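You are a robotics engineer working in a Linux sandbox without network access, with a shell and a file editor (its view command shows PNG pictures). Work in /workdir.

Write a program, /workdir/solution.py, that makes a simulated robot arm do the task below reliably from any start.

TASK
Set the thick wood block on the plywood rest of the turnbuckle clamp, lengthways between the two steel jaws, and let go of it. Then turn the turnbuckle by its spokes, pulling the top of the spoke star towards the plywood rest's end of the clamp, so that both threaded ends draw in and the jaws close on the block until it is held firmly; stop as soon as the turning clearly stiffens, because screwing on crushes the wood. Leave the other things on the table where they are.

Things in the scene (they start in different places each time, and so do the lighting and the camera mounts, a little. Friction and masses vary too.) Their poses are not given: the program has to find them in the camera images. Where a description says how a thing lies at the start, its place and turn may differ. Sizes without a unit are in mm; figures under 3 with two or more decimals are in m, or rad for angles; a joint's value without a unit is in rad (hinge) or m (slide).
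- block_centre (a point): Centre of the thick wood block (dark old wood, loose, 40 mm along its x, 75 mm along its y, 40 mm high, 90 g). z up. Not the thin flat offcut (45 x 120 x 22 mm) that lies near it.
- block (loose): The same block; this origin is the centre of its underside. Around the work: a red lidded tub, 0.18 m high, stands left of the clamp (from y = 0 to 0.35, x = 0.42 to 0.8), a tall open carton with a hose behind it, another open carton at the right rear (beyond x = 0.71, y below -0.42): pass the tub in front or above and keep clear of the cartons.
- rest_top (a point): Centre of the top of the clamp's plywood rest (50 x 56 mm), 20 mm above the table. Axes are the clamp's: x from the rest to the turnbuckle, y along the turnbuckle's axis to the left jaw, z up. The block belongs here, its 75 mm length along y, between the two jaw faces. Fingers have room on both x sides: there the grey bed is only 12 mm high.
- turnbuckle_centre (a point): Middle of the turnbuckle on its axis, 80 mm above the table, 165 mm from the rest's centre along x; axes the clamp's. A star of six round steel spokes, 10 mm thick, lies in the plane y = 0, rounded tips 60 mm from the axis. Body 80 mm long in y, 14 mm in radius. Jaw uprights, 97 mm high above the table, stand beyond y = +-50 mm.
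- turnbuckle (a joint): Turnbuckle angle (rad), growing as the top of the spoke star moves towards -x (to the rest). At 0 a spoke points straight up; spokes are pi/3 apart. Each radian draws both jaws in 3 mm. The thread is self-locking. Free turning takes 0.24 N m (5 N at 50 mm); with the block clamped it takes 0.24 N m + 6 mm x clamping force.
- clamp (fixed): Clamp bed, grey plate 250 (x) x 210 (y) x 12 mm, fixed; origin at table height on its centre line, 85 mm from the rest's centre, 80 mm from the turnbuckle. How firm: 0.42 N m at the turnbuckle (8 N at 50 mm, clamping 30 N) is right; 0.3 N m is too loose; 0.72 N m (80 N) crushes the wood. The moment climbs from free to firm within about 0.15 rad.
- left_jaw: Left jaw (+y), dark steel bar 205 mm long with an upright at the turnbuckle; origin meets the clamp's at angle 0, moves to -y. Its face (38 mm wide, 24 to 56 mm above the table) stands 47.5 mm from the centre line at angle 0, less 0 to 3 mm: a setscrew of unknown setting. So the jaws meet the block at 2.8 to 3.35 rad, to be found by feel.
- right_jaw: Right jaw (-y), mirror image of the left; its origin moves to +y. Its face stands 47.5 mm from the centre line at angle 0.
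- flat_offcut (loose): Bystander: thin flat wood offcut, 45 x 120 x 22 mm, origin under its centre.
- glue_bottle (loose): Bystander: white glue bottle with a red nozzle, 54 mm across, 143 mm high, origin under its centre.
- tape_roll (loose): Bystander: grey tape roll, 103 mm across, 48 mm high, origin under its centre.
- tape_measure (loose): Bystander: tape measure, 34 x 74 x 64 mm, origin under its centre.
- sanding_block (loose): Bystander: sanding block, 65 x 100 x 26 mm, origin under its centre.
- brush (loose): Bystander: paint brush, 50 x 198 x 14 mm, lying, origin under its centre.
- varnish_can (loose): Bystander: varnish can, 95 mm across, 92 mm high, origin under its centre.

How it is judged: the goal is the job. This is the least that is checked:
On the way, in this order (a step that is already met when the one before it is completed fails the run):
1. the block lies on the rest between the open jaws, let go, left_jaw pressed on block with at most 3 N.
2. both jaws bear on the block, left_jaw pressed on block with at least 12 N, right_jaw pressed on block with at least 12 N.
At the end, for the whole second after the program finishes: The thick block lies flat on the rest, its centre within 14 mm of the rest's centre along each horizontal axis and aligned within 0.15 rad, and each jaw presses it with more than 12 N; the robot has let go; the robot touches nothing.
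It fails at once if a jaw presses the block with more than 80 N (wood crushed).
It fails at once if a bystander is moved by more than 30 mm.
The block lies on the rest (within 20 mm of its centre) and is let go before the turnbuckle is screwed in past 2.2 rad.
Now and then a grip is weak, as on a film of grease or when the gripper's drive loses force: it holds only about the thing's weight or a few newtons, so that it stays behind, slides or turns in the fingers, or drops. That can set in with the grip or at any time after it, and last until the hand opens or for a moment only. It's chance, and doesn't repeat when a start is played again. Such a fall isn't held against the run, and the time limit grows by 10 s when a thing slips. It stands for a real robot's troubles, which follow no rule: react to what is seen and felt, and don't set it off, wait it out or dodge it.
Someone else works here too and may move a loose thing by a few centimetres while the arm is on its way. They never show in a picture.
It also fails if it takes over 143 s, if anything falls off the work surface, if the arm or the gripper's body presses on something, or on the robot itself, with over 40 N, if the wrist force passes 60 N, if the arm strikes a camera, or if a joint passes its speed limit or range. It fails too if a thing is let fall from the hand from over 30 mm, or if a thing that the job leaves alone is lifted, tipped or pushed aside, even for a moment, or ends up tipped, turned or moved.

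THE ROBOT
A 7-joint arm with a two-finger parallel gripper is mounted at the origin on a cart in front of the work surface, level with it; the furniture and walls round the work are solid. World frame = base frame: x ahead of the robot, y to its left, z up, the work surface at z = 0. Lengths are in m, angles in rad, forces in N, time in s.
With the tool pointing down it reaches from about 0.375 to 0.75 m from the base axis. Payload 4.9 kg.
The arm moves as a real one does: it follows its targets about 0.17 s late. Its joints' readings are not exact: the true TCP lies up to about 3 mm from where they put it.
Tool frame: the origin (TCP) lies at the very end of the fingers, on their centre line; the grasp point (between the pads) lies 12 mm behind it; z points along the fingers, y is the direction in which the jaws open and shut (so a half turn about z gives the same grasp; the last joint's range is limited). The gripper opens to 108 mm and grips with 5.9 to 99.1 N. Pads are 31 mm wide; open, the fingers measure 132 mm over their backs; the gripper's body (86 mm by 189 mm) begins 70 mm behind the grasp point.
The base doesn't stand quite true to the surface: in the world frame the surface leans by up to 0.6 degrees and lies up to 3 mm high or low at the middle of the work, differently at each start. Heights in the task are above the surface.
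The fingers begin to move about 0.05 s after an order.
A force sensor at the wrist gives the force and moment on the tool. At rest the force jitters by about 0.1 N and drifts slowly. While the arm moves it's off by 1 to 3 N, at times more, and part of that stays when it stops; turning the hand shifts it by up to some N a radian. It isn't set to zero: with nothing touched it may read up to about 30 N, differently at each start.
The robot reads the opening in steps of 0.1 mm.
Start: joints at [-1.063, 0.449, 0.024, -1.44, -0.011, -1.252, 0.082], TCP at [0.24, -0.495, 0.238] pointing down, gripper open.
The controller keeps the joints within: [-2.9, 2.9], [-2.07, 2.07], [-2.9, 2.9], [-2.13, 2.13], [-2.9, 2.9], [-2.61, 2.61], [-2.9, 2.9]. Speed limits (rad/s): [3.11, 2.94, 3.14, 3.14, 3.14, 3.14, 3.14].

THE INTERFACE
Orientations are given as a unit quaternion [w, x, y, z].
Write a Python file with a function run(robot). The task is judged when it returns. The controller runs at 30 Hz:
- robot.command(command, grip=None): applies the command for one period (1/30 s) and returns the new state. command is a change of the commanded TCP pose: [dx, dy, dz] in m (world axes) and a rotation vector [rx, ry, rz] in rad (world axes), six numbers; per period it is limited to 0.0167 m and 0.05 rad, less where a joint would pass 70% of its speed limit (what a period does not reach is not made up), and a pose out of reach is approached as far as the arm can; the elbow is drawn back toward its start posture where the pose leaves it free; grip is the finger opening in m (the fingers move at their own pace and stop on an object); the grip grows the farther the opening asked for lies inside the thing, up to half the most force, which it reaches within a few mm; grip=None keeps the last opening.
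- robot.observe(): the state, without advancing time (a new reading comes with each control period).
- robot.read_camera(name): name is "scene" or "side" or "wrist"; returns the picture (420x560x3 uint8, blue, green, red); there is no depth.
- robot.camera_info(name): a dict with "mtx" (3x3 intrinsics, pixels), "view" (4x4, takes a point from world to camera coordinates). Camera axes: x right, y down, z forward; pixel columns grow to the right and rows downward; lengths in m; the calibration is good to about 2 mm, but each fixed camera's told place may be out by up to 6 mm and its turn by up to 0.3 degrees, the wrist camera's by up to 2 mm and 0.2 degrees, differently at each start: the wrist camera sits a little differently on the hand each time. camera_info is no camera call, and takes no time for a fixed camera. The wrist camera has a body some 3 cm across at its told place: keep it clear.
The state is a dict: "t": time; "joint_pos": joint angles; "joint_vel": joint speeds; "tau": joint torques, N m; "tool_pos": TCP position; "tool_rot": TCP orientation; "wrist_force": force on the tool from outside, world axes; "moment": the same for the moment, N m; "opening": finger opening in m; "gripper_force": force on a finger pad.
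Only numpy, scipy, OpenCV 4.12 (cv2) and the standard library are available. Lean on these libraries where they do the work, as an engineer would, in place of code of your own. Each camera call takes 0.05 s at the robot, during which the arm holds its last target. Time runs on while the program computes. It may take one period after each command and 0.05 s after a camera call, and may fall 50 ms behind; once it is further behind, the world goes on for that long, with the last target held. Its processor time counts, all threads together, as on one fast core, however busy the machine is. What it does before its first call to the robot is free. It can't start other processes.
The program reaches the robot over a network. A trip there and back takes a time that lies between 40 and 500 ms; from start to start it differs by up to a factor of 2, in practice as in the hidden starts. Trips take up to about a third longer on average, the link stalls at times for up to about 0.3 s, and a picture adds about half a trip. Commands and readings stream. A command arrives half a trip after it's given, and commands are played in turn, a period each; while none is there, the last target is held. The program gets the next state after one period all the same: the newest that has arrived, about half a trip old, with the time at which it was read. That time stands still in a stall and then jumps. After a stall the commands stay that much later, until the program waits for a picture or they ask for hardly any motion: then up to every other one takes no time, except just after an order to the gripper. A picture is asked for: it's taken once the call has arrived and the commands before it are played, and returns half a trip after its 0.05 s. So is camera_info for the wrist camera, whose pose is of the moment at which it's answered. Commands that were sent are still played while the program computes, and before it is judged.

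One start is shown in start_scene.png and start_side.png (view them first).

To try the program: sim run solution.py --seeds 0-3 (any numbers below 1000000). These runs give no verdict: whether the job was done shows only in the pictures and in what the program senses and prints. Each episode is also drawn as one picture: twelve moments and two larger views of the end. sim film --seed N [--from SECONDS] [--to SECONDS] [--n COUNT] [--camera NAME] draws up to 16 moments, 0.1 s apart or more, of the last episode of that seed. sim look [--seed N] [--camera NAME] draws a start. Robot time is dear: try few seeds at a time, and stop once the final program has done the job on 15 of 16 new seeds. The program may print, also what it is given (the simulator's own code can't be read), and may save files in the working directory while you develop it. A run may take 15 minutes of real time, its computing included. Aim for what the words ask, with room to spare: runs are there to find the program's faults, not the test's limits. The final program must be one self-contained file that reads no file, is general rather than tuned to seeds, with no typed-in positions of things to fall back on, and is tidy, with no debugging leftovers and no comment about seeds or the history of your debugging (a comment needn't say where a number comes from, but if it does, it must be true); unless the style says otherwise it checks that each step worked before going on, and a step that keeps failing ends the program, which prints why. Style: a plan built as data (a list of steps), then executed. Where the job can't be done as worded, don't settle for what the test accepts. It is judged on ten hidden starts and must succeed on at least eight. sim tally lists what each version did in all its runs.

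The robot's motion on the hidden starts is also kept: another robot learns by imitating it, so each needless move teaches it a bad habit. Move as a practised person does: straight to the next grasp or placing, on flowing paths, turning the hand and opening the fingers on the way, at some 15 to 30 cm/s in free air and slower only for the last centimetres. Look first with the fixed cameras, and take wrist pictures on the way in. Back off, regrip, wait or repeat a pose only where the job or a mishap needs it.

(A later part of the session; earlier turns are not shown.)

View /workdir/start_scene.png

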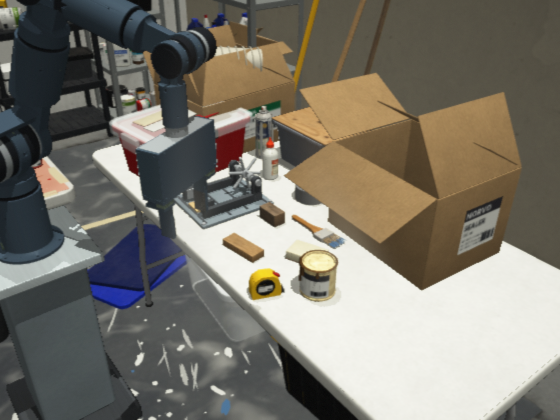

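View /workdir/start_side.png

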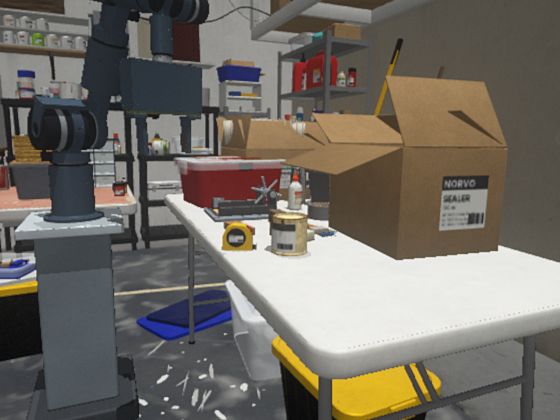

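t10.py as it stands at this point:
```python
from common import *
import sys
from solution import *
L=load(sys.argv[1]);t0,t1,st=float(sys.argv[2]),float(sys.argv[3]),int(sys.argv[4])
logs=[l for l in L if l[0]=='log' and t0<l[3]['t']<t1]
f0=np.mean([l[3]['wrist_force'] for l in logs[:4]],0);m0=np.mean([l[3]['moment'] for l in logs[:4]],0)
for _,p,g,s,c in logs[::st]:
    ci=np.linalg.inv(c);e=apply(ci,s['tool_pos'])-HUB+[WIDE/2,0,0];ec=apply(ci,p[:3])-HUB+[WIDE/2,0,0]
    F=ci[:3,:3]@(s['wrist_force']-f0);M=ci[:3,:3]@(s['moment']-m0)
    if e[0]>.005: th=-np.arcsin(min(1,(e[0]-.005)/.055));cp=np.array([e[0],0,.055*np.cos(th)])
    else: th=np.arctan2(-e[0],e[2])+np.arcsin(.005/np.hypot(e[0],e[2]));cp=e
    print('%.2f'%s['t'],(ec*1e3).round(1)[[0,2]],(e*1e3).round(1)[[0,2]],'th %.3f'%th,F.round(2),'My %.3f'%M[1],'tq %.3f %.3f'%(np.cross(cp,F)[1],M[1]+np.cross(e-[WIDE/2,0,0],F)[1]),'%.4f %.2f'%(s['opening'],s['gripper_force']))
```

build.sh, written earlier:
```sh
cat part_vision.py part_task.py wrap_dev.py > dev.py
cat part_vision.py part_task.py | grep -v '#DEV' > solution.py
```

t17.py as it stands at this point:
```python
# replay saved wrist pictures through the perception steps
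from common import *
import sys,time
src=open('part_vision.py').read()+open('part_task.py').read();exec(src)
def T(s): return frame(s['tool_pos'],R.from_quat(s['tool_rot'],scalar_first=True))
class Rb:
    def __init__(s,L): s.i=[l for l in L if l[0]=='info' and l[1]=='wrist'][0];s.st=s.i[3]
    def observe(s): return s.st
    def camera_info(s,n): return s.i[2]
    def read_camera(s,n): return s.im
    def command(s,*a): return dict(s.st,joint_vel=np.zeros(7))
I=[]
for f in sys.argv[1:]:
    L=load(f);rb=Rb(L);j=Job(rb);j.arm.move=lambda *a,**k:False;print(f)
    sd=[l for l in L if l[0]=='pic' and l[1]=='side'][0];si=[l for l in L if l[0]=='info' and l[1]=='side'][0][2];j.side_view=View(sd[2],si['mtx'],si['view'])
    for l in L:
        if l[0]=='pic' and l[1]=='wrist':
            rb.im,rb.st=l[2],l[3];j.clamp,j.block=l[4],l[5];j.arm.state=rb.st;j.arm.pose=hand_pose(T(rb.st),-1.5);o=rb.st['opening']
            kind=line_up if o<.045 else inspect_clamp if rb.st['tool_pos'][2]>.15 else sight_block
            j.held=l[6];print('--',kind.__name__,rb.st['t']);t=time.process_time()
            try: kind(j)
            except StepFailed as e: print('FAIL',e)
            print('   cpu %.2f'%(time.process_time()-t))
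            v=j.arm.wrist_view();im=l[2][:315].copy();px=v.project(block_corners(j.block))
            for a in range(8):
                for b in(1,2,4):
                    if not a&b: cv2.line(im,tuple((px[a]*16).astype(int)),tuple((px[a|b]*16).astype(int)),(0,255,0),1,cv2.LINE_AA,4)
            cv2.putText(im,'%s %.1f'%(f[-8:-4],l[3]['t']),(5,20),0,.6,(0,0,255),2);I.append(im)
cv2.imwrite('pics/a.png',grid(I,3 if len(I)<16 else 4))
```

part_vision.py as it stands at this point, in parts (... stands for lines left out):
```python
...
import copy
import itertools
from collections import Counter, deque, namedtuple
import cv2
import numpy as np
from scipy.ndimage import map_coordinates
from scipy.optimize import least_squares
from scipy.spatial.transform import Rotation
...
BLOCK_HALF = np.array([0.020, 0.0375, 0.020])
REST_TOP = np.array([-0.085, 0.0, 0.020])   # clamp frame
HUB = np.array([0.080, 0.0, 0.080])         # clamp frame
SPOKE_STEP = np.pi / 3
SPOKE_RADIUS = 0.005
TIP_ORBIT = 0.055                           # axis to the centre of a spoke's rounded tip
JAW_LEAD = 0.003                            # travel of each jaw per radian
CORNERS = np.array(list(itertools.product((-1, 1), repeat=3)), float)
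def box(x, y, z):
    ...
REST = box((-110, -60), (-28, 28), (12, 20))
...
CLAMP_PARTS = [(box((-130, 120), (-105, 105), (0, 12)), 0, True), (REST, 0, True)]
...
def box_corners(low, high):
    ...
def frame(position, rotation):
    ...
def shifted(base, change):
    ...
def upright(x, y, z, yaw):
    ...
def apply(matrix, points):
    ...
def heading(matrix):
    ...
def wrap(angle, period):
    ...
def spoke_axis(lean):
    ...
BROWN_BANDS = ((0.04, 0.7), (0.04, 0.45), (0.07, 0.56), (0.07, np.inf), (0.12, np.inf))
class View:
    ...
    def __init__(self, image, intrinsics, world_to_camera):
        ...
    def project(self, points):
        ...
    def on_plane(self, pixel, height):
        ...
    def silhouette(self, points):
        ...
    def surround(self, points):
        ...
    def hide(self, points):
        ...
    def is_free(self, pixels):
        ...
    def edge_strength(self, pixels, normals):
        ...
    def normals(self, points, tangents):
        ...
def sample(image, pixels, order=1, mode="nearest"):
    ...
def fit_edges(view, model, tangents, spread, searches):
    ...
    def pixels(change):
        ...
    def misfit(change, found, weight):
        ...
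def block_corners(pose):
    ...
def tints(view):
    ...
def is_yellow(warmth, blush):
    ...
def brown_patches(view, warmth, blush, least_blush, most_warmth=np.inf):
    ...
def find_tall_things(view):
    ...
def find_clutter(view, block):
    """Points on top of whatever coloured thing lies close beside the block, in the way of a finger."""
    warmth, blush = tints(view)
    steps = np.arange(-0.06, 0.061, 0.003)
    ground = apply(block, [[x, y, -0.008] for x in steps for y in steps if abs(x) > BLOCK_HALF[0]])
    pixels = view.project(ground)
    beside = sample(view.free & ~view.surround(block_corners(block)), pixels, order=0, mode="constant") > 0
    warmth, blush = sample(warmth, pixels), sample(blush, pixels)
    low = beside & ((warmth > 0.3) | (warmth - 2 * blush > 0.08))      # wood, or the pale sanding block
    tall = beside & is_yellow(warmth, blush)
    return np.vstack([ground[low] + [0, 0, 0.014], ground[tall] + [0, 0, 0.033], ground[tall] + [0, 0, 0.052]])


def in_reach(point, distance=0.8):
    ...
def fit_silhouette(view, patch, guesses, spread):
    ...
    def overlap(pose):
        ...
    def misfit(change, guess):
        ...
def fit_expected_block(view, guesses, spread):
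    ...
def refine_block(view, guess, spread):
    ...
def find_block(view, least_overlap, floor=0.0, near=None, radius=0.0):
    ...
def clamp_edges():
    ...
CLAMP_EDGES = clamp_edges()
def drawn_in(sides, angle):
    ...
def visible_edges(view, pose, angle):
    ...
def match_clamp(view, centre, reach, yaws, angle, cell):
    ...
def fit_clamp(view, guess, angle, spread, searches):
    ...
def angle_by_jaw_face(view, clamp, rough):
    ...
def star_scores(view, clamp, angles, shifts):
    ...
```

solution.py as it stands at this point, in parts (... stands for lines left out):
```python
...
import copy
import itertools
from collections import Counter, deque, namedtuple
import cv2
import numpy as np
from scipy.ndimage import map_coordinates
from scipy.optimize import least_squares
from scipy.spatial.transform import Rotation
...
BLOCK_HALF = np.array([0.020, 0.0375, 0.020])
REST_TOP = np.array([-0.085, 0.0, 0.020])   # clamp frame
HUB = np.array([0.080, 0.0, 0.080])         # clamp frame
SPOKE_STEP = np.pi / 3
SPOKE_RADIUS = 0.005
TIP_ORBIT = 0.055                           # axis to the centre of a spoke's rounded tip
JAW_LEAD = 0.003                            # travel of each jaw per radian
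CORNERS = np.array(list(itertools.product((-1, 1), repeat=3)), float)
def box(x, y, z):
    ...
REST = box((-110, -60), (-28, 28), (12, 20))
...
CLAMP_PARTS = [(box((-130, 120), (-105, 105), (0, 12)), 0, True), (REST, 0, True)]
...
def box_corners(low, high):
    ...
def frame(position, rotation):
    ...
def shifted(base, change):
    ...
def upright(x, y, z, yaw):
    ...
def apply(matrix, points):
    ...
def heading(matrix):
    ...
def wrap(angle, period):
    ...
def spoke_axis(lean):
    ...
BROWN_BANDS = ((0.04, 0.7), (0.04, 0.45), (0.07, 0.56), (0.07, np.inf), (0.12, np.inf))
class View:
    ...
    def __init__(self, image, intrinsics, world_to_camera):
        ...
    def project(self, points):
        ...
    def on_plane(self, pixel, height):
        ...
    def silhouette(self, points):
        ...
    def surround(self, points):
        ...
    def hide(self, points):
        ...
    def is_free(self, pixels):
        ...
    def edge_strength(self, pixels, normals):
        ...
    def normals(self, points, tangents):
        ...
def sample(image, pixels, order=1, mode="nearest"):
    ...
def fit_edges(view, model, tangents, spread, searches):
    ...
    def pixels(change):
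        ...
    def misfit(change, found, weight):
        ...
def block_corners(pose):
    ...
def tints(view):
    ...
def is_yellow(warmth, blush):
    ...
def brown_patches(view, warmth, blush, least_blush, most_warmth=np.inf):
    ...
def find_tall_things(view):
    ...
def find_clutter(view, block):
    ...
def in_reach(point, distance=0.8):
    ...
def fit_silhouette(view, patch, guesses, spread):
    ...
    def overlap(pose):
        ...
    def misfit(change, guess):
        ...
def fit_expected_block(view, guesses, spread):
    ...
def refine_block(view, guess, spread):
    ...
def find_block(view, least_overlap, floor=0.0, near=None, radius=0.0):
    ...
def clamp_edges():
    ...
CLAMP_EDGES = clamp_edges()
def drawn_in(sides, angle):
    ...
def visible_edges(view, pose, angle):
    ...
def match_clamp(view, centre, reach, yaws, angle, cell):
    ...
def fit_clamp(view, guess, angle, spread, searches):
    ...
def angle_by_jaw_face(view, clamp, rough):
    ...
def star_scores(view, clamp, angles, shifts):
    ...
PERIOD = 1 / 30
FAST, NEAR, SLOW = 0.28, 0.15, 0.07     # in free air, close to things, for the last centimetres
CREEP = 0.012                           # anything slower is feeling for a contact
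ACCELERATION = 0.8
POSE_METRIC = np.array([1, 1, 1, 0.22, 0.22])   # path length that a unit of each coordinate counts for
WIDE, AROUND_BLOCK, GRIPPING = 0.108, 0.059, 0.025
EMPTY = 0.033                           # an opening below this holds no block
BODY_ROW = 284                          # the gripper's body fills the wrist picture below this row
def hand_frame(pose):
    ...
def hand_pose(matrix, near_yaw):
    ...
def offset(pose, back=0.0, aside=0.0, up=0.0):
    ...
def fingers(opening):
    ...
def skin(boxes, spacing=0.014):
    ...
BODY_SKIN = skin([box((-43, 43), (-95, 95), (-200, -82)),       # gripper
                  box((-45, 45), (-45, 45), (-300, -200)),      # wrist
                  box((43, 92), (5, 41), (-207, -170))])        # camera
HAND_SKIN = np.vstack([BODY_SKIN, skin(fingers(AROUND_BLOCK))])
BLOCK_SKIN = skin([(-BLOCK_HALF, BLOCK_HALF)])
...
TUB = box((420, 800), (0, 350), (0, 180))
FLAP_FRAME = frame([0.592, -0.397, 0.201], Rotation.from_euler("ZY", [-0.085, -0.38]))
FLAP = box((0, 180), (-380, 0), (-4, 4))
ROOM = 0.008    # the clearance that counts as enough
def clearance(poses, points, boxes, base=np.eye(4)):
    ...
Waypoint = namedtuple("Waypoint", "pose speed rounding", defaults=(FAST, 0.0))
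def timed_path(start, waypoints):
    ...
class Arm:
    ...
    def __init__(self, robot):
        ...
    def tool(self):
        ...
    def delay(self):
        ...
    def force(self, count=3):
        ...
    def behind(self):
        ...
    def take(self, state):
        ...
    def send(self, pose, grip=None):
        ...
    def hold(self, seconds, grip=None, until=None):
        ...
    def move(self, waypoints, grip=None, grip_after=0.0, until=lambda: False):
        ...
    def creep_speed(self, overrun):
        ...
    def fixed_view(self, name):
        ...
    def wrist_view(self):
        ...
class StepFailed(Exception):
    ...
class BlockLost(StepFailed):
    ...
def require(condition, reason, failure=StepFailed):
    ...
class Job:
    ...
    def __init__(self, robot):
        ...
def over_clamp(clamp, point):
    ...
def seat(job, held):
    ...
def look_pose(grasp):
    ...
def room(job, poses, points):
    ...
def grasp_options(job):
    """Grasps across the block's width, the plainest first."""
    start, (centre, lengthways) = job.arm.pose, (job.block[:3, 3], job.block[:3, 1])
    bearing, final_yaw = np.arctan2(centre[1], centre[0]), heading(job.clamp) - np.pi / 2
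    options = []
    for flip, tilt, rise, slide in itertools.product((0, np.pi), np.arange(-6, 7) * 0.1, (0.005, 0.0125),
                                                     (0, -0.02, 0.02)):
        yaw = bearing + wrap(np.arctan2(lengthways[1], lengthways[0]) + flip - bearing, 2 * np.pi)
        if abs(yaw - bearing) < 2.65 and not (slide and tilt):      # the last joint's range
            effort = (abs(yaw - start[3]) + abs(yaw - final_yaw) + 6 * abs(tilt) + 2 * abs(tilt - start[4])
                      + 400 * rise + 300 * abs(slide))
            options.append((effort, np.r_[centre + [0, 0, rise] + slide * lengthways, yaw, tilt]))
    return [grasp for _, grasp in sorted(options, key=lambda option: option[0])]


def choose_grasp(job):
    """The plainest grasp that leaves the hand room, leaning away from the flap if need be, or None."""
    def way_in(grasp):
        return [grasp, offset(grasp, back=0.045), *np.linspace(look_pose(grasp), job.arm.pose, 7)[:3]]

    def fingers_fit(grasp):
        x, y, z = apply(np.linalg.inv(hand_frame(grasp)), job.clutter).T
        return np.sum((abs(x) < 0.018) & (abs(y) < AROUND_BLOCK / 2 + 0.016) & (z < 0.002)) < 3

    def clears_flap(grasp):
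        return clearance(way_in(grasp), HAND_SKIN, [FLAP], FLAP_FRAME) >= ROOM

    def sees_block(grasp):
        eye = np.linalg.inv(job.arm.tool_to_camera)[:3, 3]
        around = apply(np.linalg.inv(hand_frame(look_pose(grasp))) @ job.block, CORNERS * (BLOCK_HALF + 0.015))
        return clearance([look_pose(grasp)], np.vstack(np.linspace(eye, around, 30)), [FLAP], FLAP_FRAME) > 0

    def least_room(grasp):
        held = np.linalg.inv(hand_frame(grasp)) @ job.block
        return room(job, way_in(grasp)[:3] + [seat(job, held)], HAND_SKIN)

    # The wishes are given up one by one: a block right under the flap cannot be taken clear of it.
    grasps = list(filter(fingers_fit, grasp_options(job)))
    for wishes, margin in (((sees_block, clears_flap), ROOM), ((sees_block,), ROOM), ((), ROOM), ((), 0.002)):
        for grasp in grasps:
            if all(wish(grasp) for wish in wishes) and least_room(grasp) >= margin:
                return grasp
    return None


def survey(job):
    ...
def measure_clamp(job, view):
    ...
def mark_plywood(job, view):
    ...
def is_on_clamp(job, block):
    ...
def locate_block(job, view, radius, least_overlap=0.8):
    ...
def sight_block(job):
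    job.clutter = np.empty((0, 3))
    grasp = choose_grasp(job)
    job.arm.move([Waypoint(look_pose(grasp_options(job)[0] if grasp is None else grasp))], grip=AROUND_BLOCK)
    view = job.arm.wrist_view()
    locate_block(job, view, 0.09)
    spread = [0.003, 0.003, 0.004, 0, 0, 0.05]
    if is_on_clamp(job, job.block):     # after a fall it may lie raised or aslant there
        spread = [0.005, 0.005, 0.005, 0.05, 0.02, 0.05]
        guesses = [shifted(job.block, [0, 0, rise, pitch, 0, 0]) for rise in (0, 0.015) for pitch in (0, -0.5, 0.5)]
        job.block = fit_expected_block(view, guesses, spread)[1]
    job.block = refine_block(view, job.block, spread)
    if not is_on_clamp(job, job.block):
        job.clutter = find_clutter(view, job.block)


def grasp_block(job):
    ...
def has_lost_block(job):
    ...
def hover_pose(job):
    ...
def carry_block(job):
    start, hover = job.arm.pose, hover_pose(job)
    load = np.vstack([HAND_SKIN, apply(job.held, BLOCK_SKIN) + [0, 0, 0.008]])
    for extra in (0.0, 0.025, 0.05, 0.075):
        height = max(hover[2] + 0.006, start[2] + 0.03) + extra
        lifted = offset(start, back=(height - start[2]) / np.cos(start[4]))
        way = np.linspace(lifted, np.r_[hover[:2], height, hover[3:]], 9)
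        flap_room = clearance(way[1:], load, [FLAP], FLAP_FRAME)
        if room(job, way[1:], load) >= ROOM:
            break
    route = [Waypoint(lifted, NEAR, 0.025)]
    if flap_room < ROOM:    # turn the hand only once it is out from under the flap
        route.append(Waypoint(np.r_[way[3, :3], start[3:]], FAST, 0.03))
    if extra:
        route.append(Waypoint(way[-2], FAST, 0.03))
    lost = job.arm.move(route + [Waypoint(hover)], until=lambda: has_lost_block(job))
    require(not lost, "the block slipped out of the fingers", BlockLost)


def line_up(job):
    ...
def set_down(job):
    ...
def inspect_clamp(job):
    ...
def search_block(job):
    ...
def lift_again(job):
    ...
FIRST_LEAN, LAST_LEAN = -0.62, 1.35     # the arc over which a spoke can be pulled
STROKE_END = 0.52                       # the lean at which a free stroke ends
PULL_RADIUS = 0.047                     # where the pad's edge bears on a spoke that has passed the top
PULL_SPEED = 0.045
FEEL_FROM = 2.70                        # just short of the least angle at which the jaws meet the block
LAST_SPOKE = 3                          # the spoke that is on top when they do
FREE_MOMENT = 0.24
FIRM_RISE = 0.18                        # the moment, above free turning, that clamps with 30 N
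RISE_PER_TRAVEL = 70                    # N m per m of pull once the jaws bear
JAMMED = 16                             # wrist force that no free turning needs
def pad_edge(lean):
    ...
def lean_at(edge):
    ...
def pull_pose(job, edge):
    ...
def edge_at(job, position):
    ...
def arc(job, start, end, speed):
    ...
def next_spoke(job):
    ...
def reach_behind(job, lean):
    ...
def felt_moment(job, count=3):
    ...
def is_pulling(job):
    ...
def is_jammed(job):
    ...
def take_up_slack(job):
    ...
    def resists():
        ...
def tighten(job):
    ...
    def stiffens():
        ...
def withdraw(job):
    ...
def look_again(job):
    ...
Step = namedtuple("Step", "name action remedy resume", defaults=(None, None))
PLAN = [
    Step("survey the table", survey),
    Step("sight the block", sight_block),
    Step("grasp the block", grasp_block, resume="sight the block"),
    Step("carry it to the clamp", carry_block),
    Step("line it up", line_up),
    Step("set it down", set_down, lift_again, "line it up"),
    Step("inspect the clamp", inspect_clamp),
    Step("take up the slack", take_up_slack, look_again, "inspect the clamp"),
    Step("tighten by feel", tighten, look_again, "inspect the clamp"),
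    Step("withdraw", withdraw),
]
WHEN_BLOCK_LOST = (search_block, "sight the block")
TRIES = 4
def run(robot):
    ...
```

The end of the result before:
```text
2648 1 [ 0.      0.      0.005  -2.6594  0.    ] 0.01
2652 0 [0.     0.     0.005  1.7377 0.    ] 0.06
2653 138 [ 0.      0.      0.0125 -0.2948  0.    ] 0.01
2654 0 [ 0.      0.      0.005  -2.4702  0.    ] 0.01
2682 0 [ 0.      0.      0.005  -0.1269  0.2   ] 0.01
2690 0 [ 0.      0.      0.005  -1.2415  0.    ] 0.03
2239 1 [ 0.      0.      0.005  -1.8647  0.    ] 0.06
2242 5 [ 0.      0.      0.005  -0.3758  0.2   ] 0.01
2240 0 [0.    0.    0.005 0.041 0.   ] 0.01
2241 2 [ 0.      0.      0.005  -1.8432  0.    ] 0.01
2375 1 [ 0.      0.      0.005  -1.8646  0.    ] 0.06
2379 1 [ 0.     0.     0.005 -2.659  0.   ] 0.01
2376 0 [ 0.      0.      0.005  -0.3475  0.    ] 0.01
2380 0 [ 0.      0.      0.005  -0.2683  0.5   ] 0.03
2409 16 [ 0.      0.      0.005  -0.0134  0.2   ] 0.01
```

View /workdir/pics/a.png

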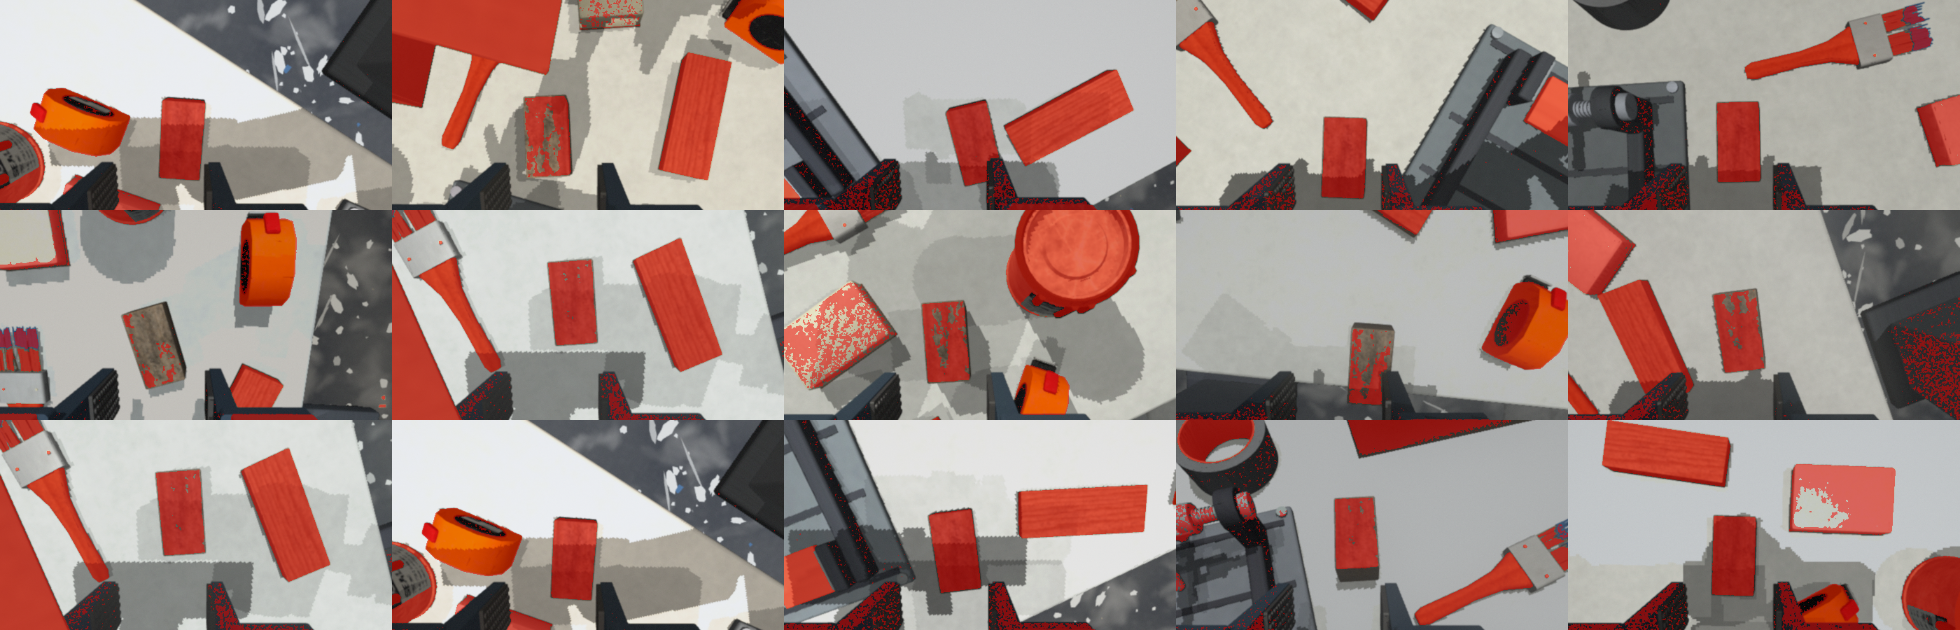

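```bash
cd /workdir; python3 - <<'E'
s=open('part_vision.py').read()
s=s.replace("2 * blush > 0.08))","2 * blush > 0.06))").replace("    tall = beside & is_yellow(warmth, blush)\n","    tall = beside & (warmth > 0.35) & (blush < 0.28 * warmth)          # the tape measure, or the can\n")
open('part_vision.py','w').write(s)
s=open('part_task.py').read()
s=s.replace("6 * abs(tilt) + 2 * abs(tilt - start[4])","3 * abs(tilt) + 4 * abs(tilt - start[4])")
s=s.replace("def choose_grasp(job):","def choose_grasp(job, needs_view=False):").replace("    grasp = choose_grasp(job)\n    job.arm.move","    grasp = choose_grasp(job, needs_view=True)\n    job.arm.move")
s=s.replace('''        return clearance([look_pose(grasp)], np.vstack(np.linspace(eye, around, 30)), [FLAP], FLAP_FRAME) > 0''','''        rays = np.vstack(np.linspace(eye, around, 40))
        return not needs_view or clearance([look_pose(grasp)], rays, [FLAP], FLAP_FRAME) > 0''')
s=s.replace("if room(job, way[1:], load) >= ROOM:","if min(room(job, way[1:], load), clearance(way[1:], load, job.tall_things)) >= ROOM:")
open('part_task.py','w').write(s)
E
sh build.sh; mv data/r_* old/; sim run dev.py --seeds 24,23,100-105 2>&1 | cut -c1-200 | grep -v -e '-- ' -e drawn -e 'clamp \[' -e 'scene block' -e printed
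```

```text
seed 24: ran (40.07 s, 0.97 s of it while the program computed)
  peaks (forces smoothed over 0.04 s; joint_speed as a share of its limit): {'wrist_N': 20.86, 'joint_speed': 0.38}; upsets: ['block was moved 35 mm at 3.9 s']
    /workdir/data/r_21451_2840.pkl
    wrist block [ 0.4919 -0.3142  0.0139] 1.278248199561395 [0. 0.] 139
    grasp [ 0.4919 -0.3142  0.0264 -0.2925  0.    ]
    carry 0.0 0.008
    inhand 0.978 [ 0.0015  0.0013 -0.0019] [-0.     -0.      0.0015]
    refined      [ 0.0011  0.001  -0.002 ] [ 0.     -0.     -0.0001]
    touch -0.0019 -0.0043 delay 0.72 gf 15.0
    seat 0.88 [-0.     -0.0019 -0.    ] 0.004956821265407075
    angle by bars 0.23 jaws 0.13 -> 0.23
    felt 0.194 free 0.232 angle 3.052 t 36.9 [ 7.3882  0.5607 -1.6903]
    the turning stiffened by 0.19 N m: clamped with about 32 N
    done
seed 23: ran (45.41 s, 1.1 s of it while the program computed)
  peaks (forces smoothed over 0.04 s; joint_speed as a share of its limit): {'wrist_N': 31.45, 'joint_speed': 0.42}; upsets: ['block was moved 27 mm at 2.9 s']
    /workdir/data/r_21451_2842.pkl
    wrist block [ 0.6024 -0.3928  0.0187] 0.15781777403402877 [0. 0.] 0
    grasp [ 0.6024 -0.3928  0.0237 -1.413   0.2   ]
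    carry 0.0 0.008
    carry it to the clamp: the block slipped out of the fingers
    wrist block [ 0.6033 -0.3922  0.0195] 0.14735382382035453 [0. 0.] 0
    grasp [ 0.6033 -0.3922  0.0245 -1.4234  0.    ]
    carry 0.0 0.0
    inhand 0.967 [-0.0008  0.0016 -0.0001] [0.     0.     0.0003]
    refined      [-0.001   0.0014  0.0003] [0.     0.     0.0007]
    touch -0.0016 -0.0034 delay 0.57 gf 20.8
    seat 0.90 [-0.0001 -0.0011  0.    ] 0.003284250810877426
    angle by bars 1.28 jaws 1.15 -> 1.31
    felt 0.157 free 0.252 angle 3.379 t 42.6 [ 9.3383 -1.7156 -4.7259]
    the turning stiffened by 0.16 N m: clamped with about 26 N
    done
seed 100: ran (36.32 s, 0.88 s of it while the program computed)
  peaks (forces smoothed over 0.04 s; joint_speed as a share of its limit): {'wrist_N': 24.67, 'joint_speed': 0.3}
    /workdir/data/r_21451_2839.pkl
    wrist block [ 0.4713 -0.3458  0.0149] 0.27337499207774146 [0. 0.] 15
    grasp [ 0.4713 -0.3458  0.0199 -1.2974  0.    ]
    carry 0.0 0.008
    inhand 0.974 [-0.0005  0.0016 -0.0014] [-0.     -0.     -0.0011]
    refined      [-0.0003  0.0016 -0.002 ] [ 0.     -0.     -0.0028]
    touch 0.0001 -0.0024 delay 0.63 gf 21.1
    seat 0.89 [ 0.0006 -0.0021  0.    ] -0.007503469034327402
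    angle by bars 0.42 jaws 0.32 -> 0.34
    felt 0.216 free 0.235 angle 3.073 t 33.3 [ 6.965  -1.3016 -8.0014]
    the turning stiffened by 0.22 N m: clamped with about 36 N
    done
seed 101: ran (35.22 s, 1.22 s of it while the program computed)
  peaks (forces smoothed over 0.04 s; joint_speed as a share of its limit): {'wrist_N': 24.65, 'joint_speed': 0.38}
    /workdir/data/r_21451_2841.pkl
    wrist block [ 0.5144 -0.365   0.0137] 1.027883203738174 [0. 0.] 0
    grasp [ 0.5144 -0.365   0.0187 -0.5429  0.1   ]
    carry 0.0 0.008
    carry it to the clamp: the block slipped out of the fingers
    wrist block [ 0.5145 -0.3648  0.0159] 1.042376591455949 [0. 0.] 0
    grasp [ 0.5145 -0.3648  0.0209 -0.5284  0.1   ]
    carry 0.0 0.008
    inhand 0.979 [-0.0005  0.0002 -0.0048] [ 0.      0.     -0.0017]
    refined      [-0.0009 -0.     -0.0041] [ 0.     0.    -0.001]
    touch 0.0000 -0.0016 delay 0.53 gf 23.5
    seat 0.87 [-0.0006 -0.0008 -0.    ] -0.002577949699622607
    angle by bars 1.20 jaws 1.10 -> 1.20
    felt 0.207 free 0.271 angle 2.981 t 32.3 [ 7.3754  2.8121 -5.7695]
    the turning stiffened by 0.21 N m: clamped with about 34 N
    done
seed 102: ran (32.61 s, 0.9 s of it while the program computed)
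  peaks (forces smoothed over 0.04 s; joint_speed as a share of its limit): {'wrist_N': 19.75, 'joint_speed': 0.46}; upsets: ['block was moved 26 mm at 3.3 s']
    /workdir/data/r_21509_2888.pkl
    wrist block [ 0.5113 -0.3302  0.0127] 1.7768369176743346 [0. 0.] 3
    grasp [ 0.5113 -0.3302  0.0177  0.206   0.2   ]
    carry 0.0 0.008
    inhand 0.962 [ 0.0004 -0.0008 -0.0042] [-0.     -0.     -0.0022]
    refined      [ 0.0012 -0.0001 -0.0048] [-0.      0.     -0.0024]
    touch -0.0010 -0.0036 delay 0.53 gf 16.9
    seat 0.89 [-0.0021 -0.001   0.    ] 0.0033138674678922678
    angle by bars 1.00 jaws 0.84 -> 1.02
    felt 0.200 free 0.273 angle 3.077 t 29.8 [ 7.6178 -0.9653 -7.2466]
    the turning stiffened by 0.20 N m: clamped with about 33 N
    done
seed 103: ran (38.71 s, 0.8 s of it while the program computed)
  peaks (forces smoothed over 0.04 s; joint_speed as a share of its limit): {'wrist_N': 22.3, 'joint_speed': 0.34}; upsets: ['block was moved 18 mm at 3.1 s']
    /workdir/data/r_21510_2891.pkl
    wrist block [ 0.4103 -0.4448  0.0122] 0.895845189457283 [0. 0.] 1
    grasp [ 0.4103 -0.4448  0.0172 -0.675   0.    ]
    carry 0.0 0.008
    inhand 0.968 [-0.0008  0.0011 -0.0029] [-0.      0.     -0.0025]
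    refined      [-0.0011  0.001  -0.0039] [ 0.      0.     -0.0035]
    touch -0.0020 -0.0038 delay 0.73 gf 21.3
    seat 0.85 [ 0.0001 -0.0015  0.    ] 0.001813378500253913
    angle by bars 0.46 jaws 0.36 -> 0.40
    felt 0.179 free 0.250 angle 3.159 t 35.7 [ 8.0664  0.4217 -6.8137]
    the turning stiffened by 0.18 N m: clamped with about 30 N
    done
seed 104: ran (32.31 s, 0.95 s of it while the program computed)
  peaks (forces smoothed over 0.04 s; joint_speed as a share of its limit): {'wrist_N': 25.78, 'joint_speed': 0.36}
    /workdir/data/r_21511_2894.pkl
    wrist block [ 0.4251 -0.449   0.0149] 1.077078718596291 [0. 0.] 0
    grasp [ 0.4251 -0.449   0.0199 -0.4937  0.    ]
    carry 0.0 0.008
    inhand 0.955 [ 0.0006  0.0004 -0.002 ] [-0. -0.  0.]
    turned 0.956 [ 0.0007  0.0005 -0.0022] [-0.0012 -0.      0.0003]
    refined      [ 0.0003  0.0001 -0.0025] [ 0.     -0.     -0.0005]
    touch -0.0002 -0.0026 delay 0.57 gf 17.9
    seat 0.87 [ 0.0003 -0.0018  0.    ] -0.00446626096135372
    angle by bars 1.41 jaws 1.31 -> 1.33
    felt 0.223 free 0.240 angle 3.105 t 29.5 [ 7.5747 -1.2332 -8.0802]
    the turning stiffened by 0.22 N m: clamped with about 37 N
    done
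seed 105: ran (39.75 s, 0.66 s of it while the program computed)
  peaks (forces smoothed over 0.04 s; joint_speed as a share of its limit): {'wrist_N': 30.37, 'joint_speed': 0.33}; upsets: ['block was moved 29 mm at 4.0 s']
    /workdir/data/r_21524_2912.pkl
    wrist block [ 0.6002 -0.3609  0.0181] 0.9256933468992007 [0. 0.] 13
    grasp [ 0.6002 -0.3609  0.0231 -0.6451  0.3   ]
    carry 0.0 0.008
    inhand 0.989 [-0.0023 -0.0001 -0.0004] [0.     0.     0.0014]
    refined      [-0.0018  0.0003 -0.0016] [0.     0.     0.0039]
    touch 0.0008 -0.0014 delay 0.70 gf 21.0
    seat 0.87 [-0.0008 -0.0009  0.    ] 0.0008596370749035726
    angle by bars 0.48 jaws 0.54 -> 0.60
    felt 0.185 free 0.253 angle 3.229 t 36.5 [ 9.191  -0.3156 -6.5662]
    the turning stiffened by 0.19 N m: clamped with about 31 N
    done
8 run
```

```bash
cd /workdir && cat part_vision.py
```

```bash
cd /workdir && cat part_task.py
```

```bash
cd /workdir && cat t10.py; python3 t10.py data/r_21451_2842.pkl 4.5 10 3; python3 t10.py data/r_21451_2841.pkl 4.5 10 3; sim tally
```

```text
"""Set the thick wood block in the turnbuckle clamp and screw the jaws onto it, by sight and feel.

The job is the list PLAN at the end of this file; run() executes it step by step.
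Units are m, rad, N and s unless a name or a comment says mm.
"""
import copy
import itertools
from collections import Counter, deque, namedtuple

import cv2
import numpy as np
from scipy.ndimage import map_coordinates
from scipy.optimize import least_squares
from scipy.spatial.transform import Rotation

cv2.setNumThreads(1)

# ---------------------------------------------------------------- shapes

BLOCK_HALF = np.array([0.020, 0.0375, 0.020])
REST_TOP = np.array([-0.085, 0.0, 0.020])   # clamp frame
HUB = np.array([0.080, 0.0, 0.080])         # clamp frame
SPOKE_STEP = np.pi / 3
SPOKE_RADIUS = 0.005
TIP_ORBIT = 0.055                           # axis to the centre of a spoke's rounded tip
JAW_LEAD = 0.003                            # travel of each jaw per radian
CORNERS = np.array(list(itertools.product((-1, 1), repeat=3)), float)


def box(x, y, z):
    """Low and high corner of a box whose extents are given in mm."""
    return np.sort(np.array([x, y, z], float)).T / 1000


REST = box((-110, -60), (-28, 28), (12, 20))
# The clamp at angle 0: (box, side of the jaw that carries it or 0, whether its edges are crisp).
CLAMP_PARTS = [(box((-130, 120), (-105, 105), (0, 12)), 0, True), (REST, 0, True)]
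CLAMP_PARTS += [(box((x - 3.5, x + 3.5), (-95, 95), (12, 12)), 0, True) for x in (-113, -30, 30, 100)]
for _side in (-1, 1):
    CLAMP_PARTS += [(box((-108, 97), (62.7 * _side, 79 * _side), (12, 37)), _side, True),
                    (box((-105, -65), (46 * _side, 63 * _side), (20, 56)), _side, False),
                    (box((62, 98), (58 * _side, 88 * _side), (12, 97)), _side, False)]
CLAMP_PARTS += [(box((66, 94), (-60, 60), (66, 94)), 0, False),
                (box((20, 140), (-5, 5), (20, 140)), 0, False)]


def box_corners(low, high):
    return (low + high) / 2 + CORNERS * (high - low) / 2


def frame(position, rotation):
    matrix = np.eye(4)
    matrix[:3, :3] = rotation.as_matrix()
    matrix[:3, 3] = position
    return matrix


def shifted(base, change):
    """base moved by [dx, dy, dz, rx, ry, rz] in its own axes."""
    return base @ frame(change[:3], Rotation.from_rotvec(change[3:6]))


def upright(x, y, z, yaw):
    return frame([x, y, z], Rotation.from_euler("z", yaw))


def apply(matrix, points):
    return np.asarray(points) @ matrix[:3, :3].T + matrix[:3, 3]


def heading(matrix):
    return np.arctan2(matrix[1, 0], matrix[0, 0])


def wrap(angle, period):
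    """The equivalent of angle that is nearest to zero."""
    return (angle + period / 2) % period - period / 2


def spoke_axis(lean):
    """Direction, in the clamp frame, of a spoke that leans from straight up towards the rest."""
    return np.stack([-np.sin(lean), np.zeros_like(lean), np.cos(lean)], -1)


# ---------------------------------------------------------------- vision

# (least blush, most warmth): in any light, one of these bands sets the block off from shadows and neighbours.
BROWN_BANDS = ((0.04, 0.7), (0.04, 0.45), (0.07, 0.56), (0.07, np.inf), (0.12, np.inf))


class View:
    """A picture with its calibration, the pixels that nothing hides, and those where brown may be plywood."""

    def __init__(self, image, intrinsics, world_to_camera):
        self.image = image.astype(np.float32)
        self.projection = np.asarray(intrinsics) @ np.asarray(world_to_camera)[:3]
        self.eye = np.linalg.inv(world_to_camera)[:3, 3]
        self.free = np.zeros(image.shape[:2], np.uint8)
        self.free[3:-3, 3:-3] = 1
        self.plywood = np.zeros_like(self.free)
        self.shade = np.log(cv2.GaussianBlur(self.image.mean(2), (0, 0), 0.8) + 15)

    def project(self, points):
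        pixels = apply(self.projection, points)
        return pixels[..., :2] / pixels[..., 2:]

    def on_plane(self, pixel, height):
        ray = np.linalg.solve(self.projection[:, :3], [*pixel, 1.0])
        return self.eye + ray * (height - self.eye[2]) / ray[2]

    def silhouette(self, points):
        mask = np.zeros_like(self.free)
        hull = cv2.convexHull(np.round(self.project(points) * 16).astype(np.int32))
        return cv2.fillConvexPoly(mask, hull, 1, shift=4)

    def surround(self, points):
        return cv2.dilate(self.silhouette(points), np.ones((7, 7), np.uint8))

    def hide(self, points):
        self.free = self.free & ~self.surround(points)

    def is_free(self, pixels):
        return sample(self.free, pixels, order=0, mode="constant") > 0

    def edge_strength(self, pixels, normals):
        return np.abs(sample(self.shade, pixels + normals) - sample(self.shade, pixels - normals))

    def normals(self, points, tangents):
        along = self.project(points + 0.001 * tangents) - self.project(points)
        return along[..., ::-1] * [-1, 1] / (np.linalg.norm(along, axis=-1, keepdims=True) + 1e-9)


def sample(image, pixels, order=1, mode="nearest"):
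    return map_coordinates(image, [pixels[..., 1], pixels[..., 0]], order=order, mode=mode)


def fit_edges(view, model, tangents, spread, searches):
    """Fit model(change), which gives points on edges, to the picture's edges, searching so many pixels per round.

    spread says how far each coordinate of change may stray. Returns change, and the agreement:
    the share of the points that end up on an edge.
    """
    spread, change = np.asarray(spread), np.zeros(len(spread))
    free = view.is_free(view.project(model(change)))
    normals = view.normals(model(change), tangents)[free]

    def pixels(change):
        return view.project(model(change * spread)[free])

    def misfit(change, found, weight):
        return np.r_[weight * ((pixels(change) - found) * normals).sum(1), change]

    for search in searches:
        offsets = np.arange(-search, search + 0.1, 0.2)
        trials = pixels(change) + offsets[:, None, None] * normals
        strength = view.edge_strength(trials, normals)
        best = (strength * np.exp(-0.5 * (offsets[:, None] / search) ** 2)).argmax(0), np.arange(free.sum())
        found = trials[best]
        crisp = (strength[best] > 0.06) & (np.abs(offsets[best[0]]) < search - 0.1)
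        for scale in (search / 2, 0.7):
            weight = crisp / np.sqrt(1 + (misfit(change, found, 1)[:-len(spread)] / scale) ** 2)
            change = least_squares(misfit, change, args=(found, weight), method="lm", max_nfev=16).x
    on_edge = crisp & (np.abs(misfit(change, found, 1)[:-len(spread)]) < 1)
    return change * spread, on_edge.sum() / max(free.sum(), 1)


def block_corners(pose):
    return apply(pose, CORNERS * BLOCK_HALF)


def tints(view):
    """Log ratios red/blue (warmth) and red/green (blush), with haze and the light's colour taken out."""
    colour = cv2.GaussianBlur(view.image, (0, 0), 0.8)
    darkest = colour.min(2)
    black, bright = np.percentile(darkest[::3, ::3], [1, 90]) * [0.8, 1]
    white = colour[darkest >= bright].mean(0)
    blue, green, red = cv2.split(np.log(np.maximum(colour - black, 0) * (255 / (white - black)) + 10))
    return red - blue, red - green


def is_yellow(warmth, blush):
    return (warmth > 0.8) & (blush < 0.28 * warmth)


def brown_patches(view, warmth, blush, least_blush, most_warmth=np.inf):
    """Yield (mask, centre, area) for the connected patches in a band of brown."""
    mask = (blush > np.maximum(least_blush, 0.29 * warmth)) & (blush < 0.8 * warmth) & (warmth < most_warmth)
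    mask = cv2.morphologyEx(mask & view.free, cv2.MORPH_OPEN, np.ones((3, 3), np.uint8))
    _, labels, stats, centres = cv2.connectedComponentsWithStats(mask, connectivity=4)
    for k in np.flatnonzero(stats[1:, cv2.CC_STAT_AREA] >= 120) + 1:
        yield (labels == k).astype(np.uint8), centres[k], stats[k, cv2.CC_STAT_AREA]


def find_tall_things(view):
    """Boxes round the tape measure and the can, the bystanders that a low hand could brush."""
    warmth, blush = tints(view)
    yellow = is_yellow(warmth, blush)
    beside_yellow = cv2.dilate(yellow.astype(np.uint8), np.ones((5, 5), np.uint8)) > 0
    brass = (warmth > 0.2) & (blush < 0.29 * warmth) & ~beside_yellow
    boxes = []
    for mask, radius, height in ((yellow, 0.04, 0.064), (brass, 0.048, 0.092)):
        mask = cv2.morphologyEx(mask.astype(np.uint8), cv2.MORPH_CLOSE, np.ones((3, 3), np.uint8))
        outlines = cv2.findContours(mask, cv2.RETR_EXTERNAL, cv2.CHAIN_APPROX_SIMPLE)[0]
        for left, top, wide, high in sorted(map(cv2.boundingRect, outlines), key=lambda r: -r[2] * r[3]):
            centre = view.on_plane([left + wide / 2, top + high / 2], height / 2)
            if in_reach(centre, 0.95) and centre[1] < 0 and wide * high > 250:
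                boxes.append(centre + np.outer([-1, 1], [radius, radius, height / 2]))
                break
    return boxes


def find_clutter(view, block):
    """Points on top of whatever coloured thing lies close beside the block, in the way of a finger."""
    warmth, blush = tints(view)
    steps = np.arange(-0.06, 0.061, 0.003)
    ground = apply(block, [[x, y, -0.008] for x in steps for y in steps if abs(x) > BLOCK_HALF[0]])
    pixels = view.project(ground)
    beside = sample(view.free & ~view.surround(block_corners(block)), pixels, order=0, mode="constant") > 0
    warmth, blush = sample(warmth, pixels), sample(blush, pixels)
    low = beside & ((warmth > 0.3) | (warmth - 2 * blush > 0.06))      # wood, or the pale sanding block
    tall = beside & (warmth > 0.35) & (blush < 0.28 * warmth)          # the tape measure, or the can
    return np.vstack([ground[low] + [0, 0, 0.014], ground[tall] + [0, 0, 0.033], ground[tall] + [0, 0, 0.052]])


def in_reach(point, distance=0.8):
    return point[0] > 0.3 and np.hypot(*point[:2]) < distance


def fit_silhouette(view, patch, guesses, spread):
    """Fit the block's outline to a patch; spread says how far each of its six coordinates may stray.

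    Returns the best (overlap of the two shapes, pose) over the guesses.
    """
    telling = view.free & ~view.plywood
    outline = max(cv2.findContours(patch, cv2.RETR_EXTERNAL, cv2.CHAIN_APPROX_NONE)[0], key=len)
    patch = cv2.drawContours(np.zeros_like(patch), [outline], 0, 1, cv2.FILLED) & telling
    outline = outline[:, 0]
    outline = outline[cv2.erode(telling, np.ones((5, 5), np.uint8))[outline[:, 1], outline[:, 0]] > 0]
    outline = outline[::len(outline) // 80 + 1]
    spread = np.asarray(spread, float)
    loose = np.eye(6)[spread > 0] * spread

    def overlap(pose):
        shape = view.silhouette(block_corners(pose)) & telling
        return cv2.countNonZero(shape & patch) / max(cv2.countNonZero(shape | patch), 1)

    def misfit(change, guess):
        pixels = view.project(block_corners(shifted(guess, change @ loose)))
        hull = pixels[cv2.convexHull(pixels.astype(np.float32), returnPoints=False)[:, 0]]
        sides = np.roll(hull, -1, 0) - hull
        outward = sides[:, ::-1] * [1, -1] / np.linalg.norm(sides, axis=1, keepdims=True)
        outside = (outline @ outward.T - (hull * outward).sum(1)).max(1) + 0.5
        return np.r_[outside / (1 + outside ** 2) ** 0.3, change]    # strays count for less

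    fits = []
    for guess in sorted(guesses, key=overlap)[-2:]:
        change = least_squares(misfit, np.zeros(len(loose)), args=(guess,), ftol=1e-3, max_nfev=20).x
        pose = shifted(guess, change @ loose)
        fits.append((overlap(pose), pose))
    return max(fits, key=lambda fit: fit[0])


def fit_expected_block(view, guesses, spread):
    """As fit_silhouette, for the brown patch that covers most of the first guess."""
    warmth, blush = tints(view)
    expected = view.silhouette(block_corners(guesses[0])) & view.free
    least_blush = max(0.4 * np.percentile(blush[expected > 0], 60), 0.04) if expected.any() else np.inf
    patches = [patch for patch, _, _ in brown_patches(view, warmth, blush, least_blush) if (patch & expected).any()]
    if not patches:
        return 0.0, guesses[0]
    return fit_silhouette(view, max(patches, key=lambda patch: (patch & expected).sum()), guesses, spread)


def refine_block(view, guess, spread):
    """Sharpen a pose of the block on the edges of the faces that are turned to the camera."""
    eye = apply(np.linalg.inv(guess), view.eye)
    points, tangents = [], []
    for axis, corner in itertools.product(range(3), CORNERS):
        if corner[axis] > 0 and np.delete(corner * eye > BLOCK_HALF, axis).any():
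            along = np.eye(3)[axis]
            points += [BLOCK_HALF * corner * (1 - along * u) for u in np.linspace(0.15, 1.85, 14)]
            tangents += [guess[:3, axis]] * 14
    change, _ = fit_edges(view, lambda c: apply(shifted(guess, c), points), np.array(tangents), spread, [3, 2])
    return shifted(guess, change)


def find_block(view, least_overlap, floor=0.0, near=None, radius=0.0):
    """Pose of the block's centre, taking it to lie flat at height floor, or None if it is not seen."""
    warmth, blush = tints(view)
    tape_measure = cv2.dilate(is_yellow(warmth, blush).astype(np.uint8), np.ones((3, 3), np.uint8))
    view.free = view.free & ~tape_measure
    best_score, best, seen = 0.4, None, []
    for band in BROWN_BANDS:
        for patch, pixel, area in brown_patches(view, warmth, blush, *band):
            centre = view.on_plane(pixel, floor + BLOCK_HALF[2])
            if not in_reach(centre) or (near is not None and np.hypot(*(centre - near)[:2]) > radius):
                continue
            guesses = [upright(*centre, yaw) for yaw in np.arange(8) * np.pi / 8]
            is_new = not any(abs(area - a) < 0.05 * a and np.hypot(*(pixel - p)) < 3 for a, p in seen)
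            if not (is_new and 0.35 < area / max(view.silhouette(block_corners(guesses[0])).sum(), 1) < 2):
                continue
            seen.append((area, pixel))
            overlap, pose = fit_silhouette(view, patch, guesses, [0.03, 0.03, 0, 0, 0, 1.0])
            score = overlap - 2 * max(np.median(warmth[patch > 0]) - 0.42, 0)   # the offcut is warmer in colour
            if overlap > least_overlap and score > best_score:
                best_score, best = score, pose
    return best


def clamp_edges():
    """Points along the clamp's crisp edges, with their directions and the jaw they move with."""
    points, tangents, sides = [], [], []
    for (low, high), side, crisp in CLAMP_PARTS:
        for axis in (0, 1) if crisp else ():
            count = int((high[axis] - low[axis]) / 0.006)
            for across in (low[1 - axis], high[1 - axis]):
                for height in {low[2], high[2]}:
                    line = np.full((count, 3), height)
                    line[:, axis] = np.linspace(low[axis], high[axis], count + 2)[1:-1]
                    line[:, 1 - axis] = across
                    points += list(line)
                    tangents += [np.eye(3)[axis]] * count
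                    sides += [side] * count
    return np.array(points), np.array(tangents), np.array(sides)


CLAMP_EDGES = clamp_edges()


def drawn_in(sides, angle):
    return np.multiply.outer(sides, [0, -JAW_LEAD * angle, 0])


def visible_edges(view, pose, angle):
    """The edge points that no part of the clamp hides from the camera."""
    points, tangents, sides = CLAMP_EDGES
    placed = points + drawn_in(sides, angle)
    rays = apply(np.linalg.inv(pose), view.eye) - placed
    boxes = np.array([part + drawn_in(side, angle) for part, side, _ in CLAMP_PARTS])
    cuts = (boxes[:, :, None] - placed) / (rays + 1e-12)
    enter, leave = cuts.min(1).max(-1), cuts.max(1).min(-1)
    seen = ~(leave > np.maximum(enter, 0) + 1e-4).any(0)
    return points[seen], tangents[seen], sides[seen]


def match_clamp(view, centre, reach, yaws, angle, cell):
    """Rough clamp pose: slide its edge pattern over the picture, warped to a view from above."""
    height, margin = centre[2] + 0.012, int(0.2 / cell)
    half = margin + int(reach / cell)
    steps = np.arange(-half, half + 1) * cell
    ground = np.stack([*np.meshgrid(centre[0] + steps, centre[1] + steps), np.full((len(steps),) * 2, height)], -1)
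    pixels = view.project(ground).astype(np.float32)
    above = cv2.remap(view.shade, pixels, None, cv2.INTER_LINEAR)
    free = cv2.erode(cv2.remap(view.free, pixels, None, cv2.INTER_NEAREST), np.ones((3, 3), np.uint8))
    slope = cv2.Sobel(above, cv2.CV_32F, 1, 0) + 1j * cv2.Sobel(above, cv2.CV_32F, 0, 1)
    lines = free * slope ** 2 / (np.abs(slope) ** 2 + 0.25)     # squaring drops an edge's polarity
    lines = cv2.GaussianBlur(np.dstack([lines.real, lines.imag]).astype(np.float32), (0, 0), 0.8)
    points, tangents, sides = visible_edges(view, upright(*centre, np.mean(yaws)), angle)
    matches = []
    for yaw in yaws:
        rays = apply(upright(*centre, yaw), points + drawn_in(sides, angle)) - view.eye
        flat = view.eye + rays * (height - view.eye[2]) / rays[:, 2:]
        column, row = np.clip(np.round((flat - centre)[:, :2] / cell), -margin, margin).astype(int).T + margin
        pattern = np.zeros((2 * margin + 1, 2 * margin + 1, 2), np.float32)
        pattern[row, column] = np.outer(tangents[:, 1] - tangents[:, 0], [np.cos(2 * yaw), np.sin(2 * yaw)])
        _, score, _, place = cv2.minMaxLoc(cv2.matchTemplate(lines, pattern, cv2.TM_CCORR))
        matches.append((score, upright(*(centre[:2] + (np.array(place) + margin - half) * cell), centre[2], yaw)))
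    return max(matches, key=lambda match: match[0])[1]


def fit_clamp(view, guess, angle, spread, searches):
    """Refine the clamp's pose and, from where the jaws stand, its angle. Also returns the agreement."""
    points, tangents, sides = visible_edges(view, guess, angle)
    change, agreement = fit_edges(view, lambda c: apply(shifted(guess, c), points + drawn_in(sides, angle + c[6])),
                                  tangents @ guess[:3, :3].T, spread, searches)
    return shifted(guess, change), angle + change[6], agreement


def angle_by_jaw_face(view, clamp, rough):
    """The turnbuckle's angle, from where the dark right jaw ends and the bright plate that is its face begins."""
    angles = rough + np.arange(-0.9, 0.9, 0.05)
    x, y = np.meshgrid(np.linspace(-0.1, -0.07, 20), -0.0506 + JAW_LEAD * angles)
    shade = sample(view.shade, view.project(apply(clamp, np.stack([x, y, np.full_like(x, 0.056)], -1))))
    return angles[np.gradient(shade.mean(1)).argmax()]


def star_scores(view, clamp, angles, shifts):
    """How well the outline of the upper spokes fits the picture at each angle, at the best pixel shift."""
    leans = wrap(angles[:, None] + np.arange(6) * SPOKE_STEP, 2 * np.pi)
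    axes = spoke_axis(leans)[:, :, None] @ clamp[:3, :3].T
    hub = apply(clamp, HUB)
    across = np.cross(axes, view.eye - hub)
    across /= np.linalg.norm(across, axis=-1, keepdims=True)
    ahead = np.cross(view.eye - hub, across)
    ahead /= np.linalg.norm(ahead, axis=-1, keepdims=True)
    radii = np.r_[np.linspace(0.025, 0.05, 5), [TIP_ORBIT] * 7, np.linspace(0.05, 0.025, 5)][:, None]
    around = np.r_[[0] * 5, np.linspace(0, np.pi, 7), [np.pi] * 5][:, None]
    points = hub + radii * axes + SPOKE_RADIUS * (np.cos(around) * across + np.sin(around) * ahead)
    normals = view.normals(points, np.cos(around) * ahead - np.sin(around) * across)
    pixels = view.project(points)
    weight = np.clip((2.2 - np.abs(leans)) / 0.8, 0, 1)[:, :, None] * view.is_free(pixels)
    scores = [(weight * np.tanh(view.edge_strength(pixels + shift, normals) / 0.25)).sum((1, 2))
              for shift in itertools.product(shifts, repeat=2)]
    return np.max(scores, 0) / np.maximum(weight.sum((1, 2)), 1)
```

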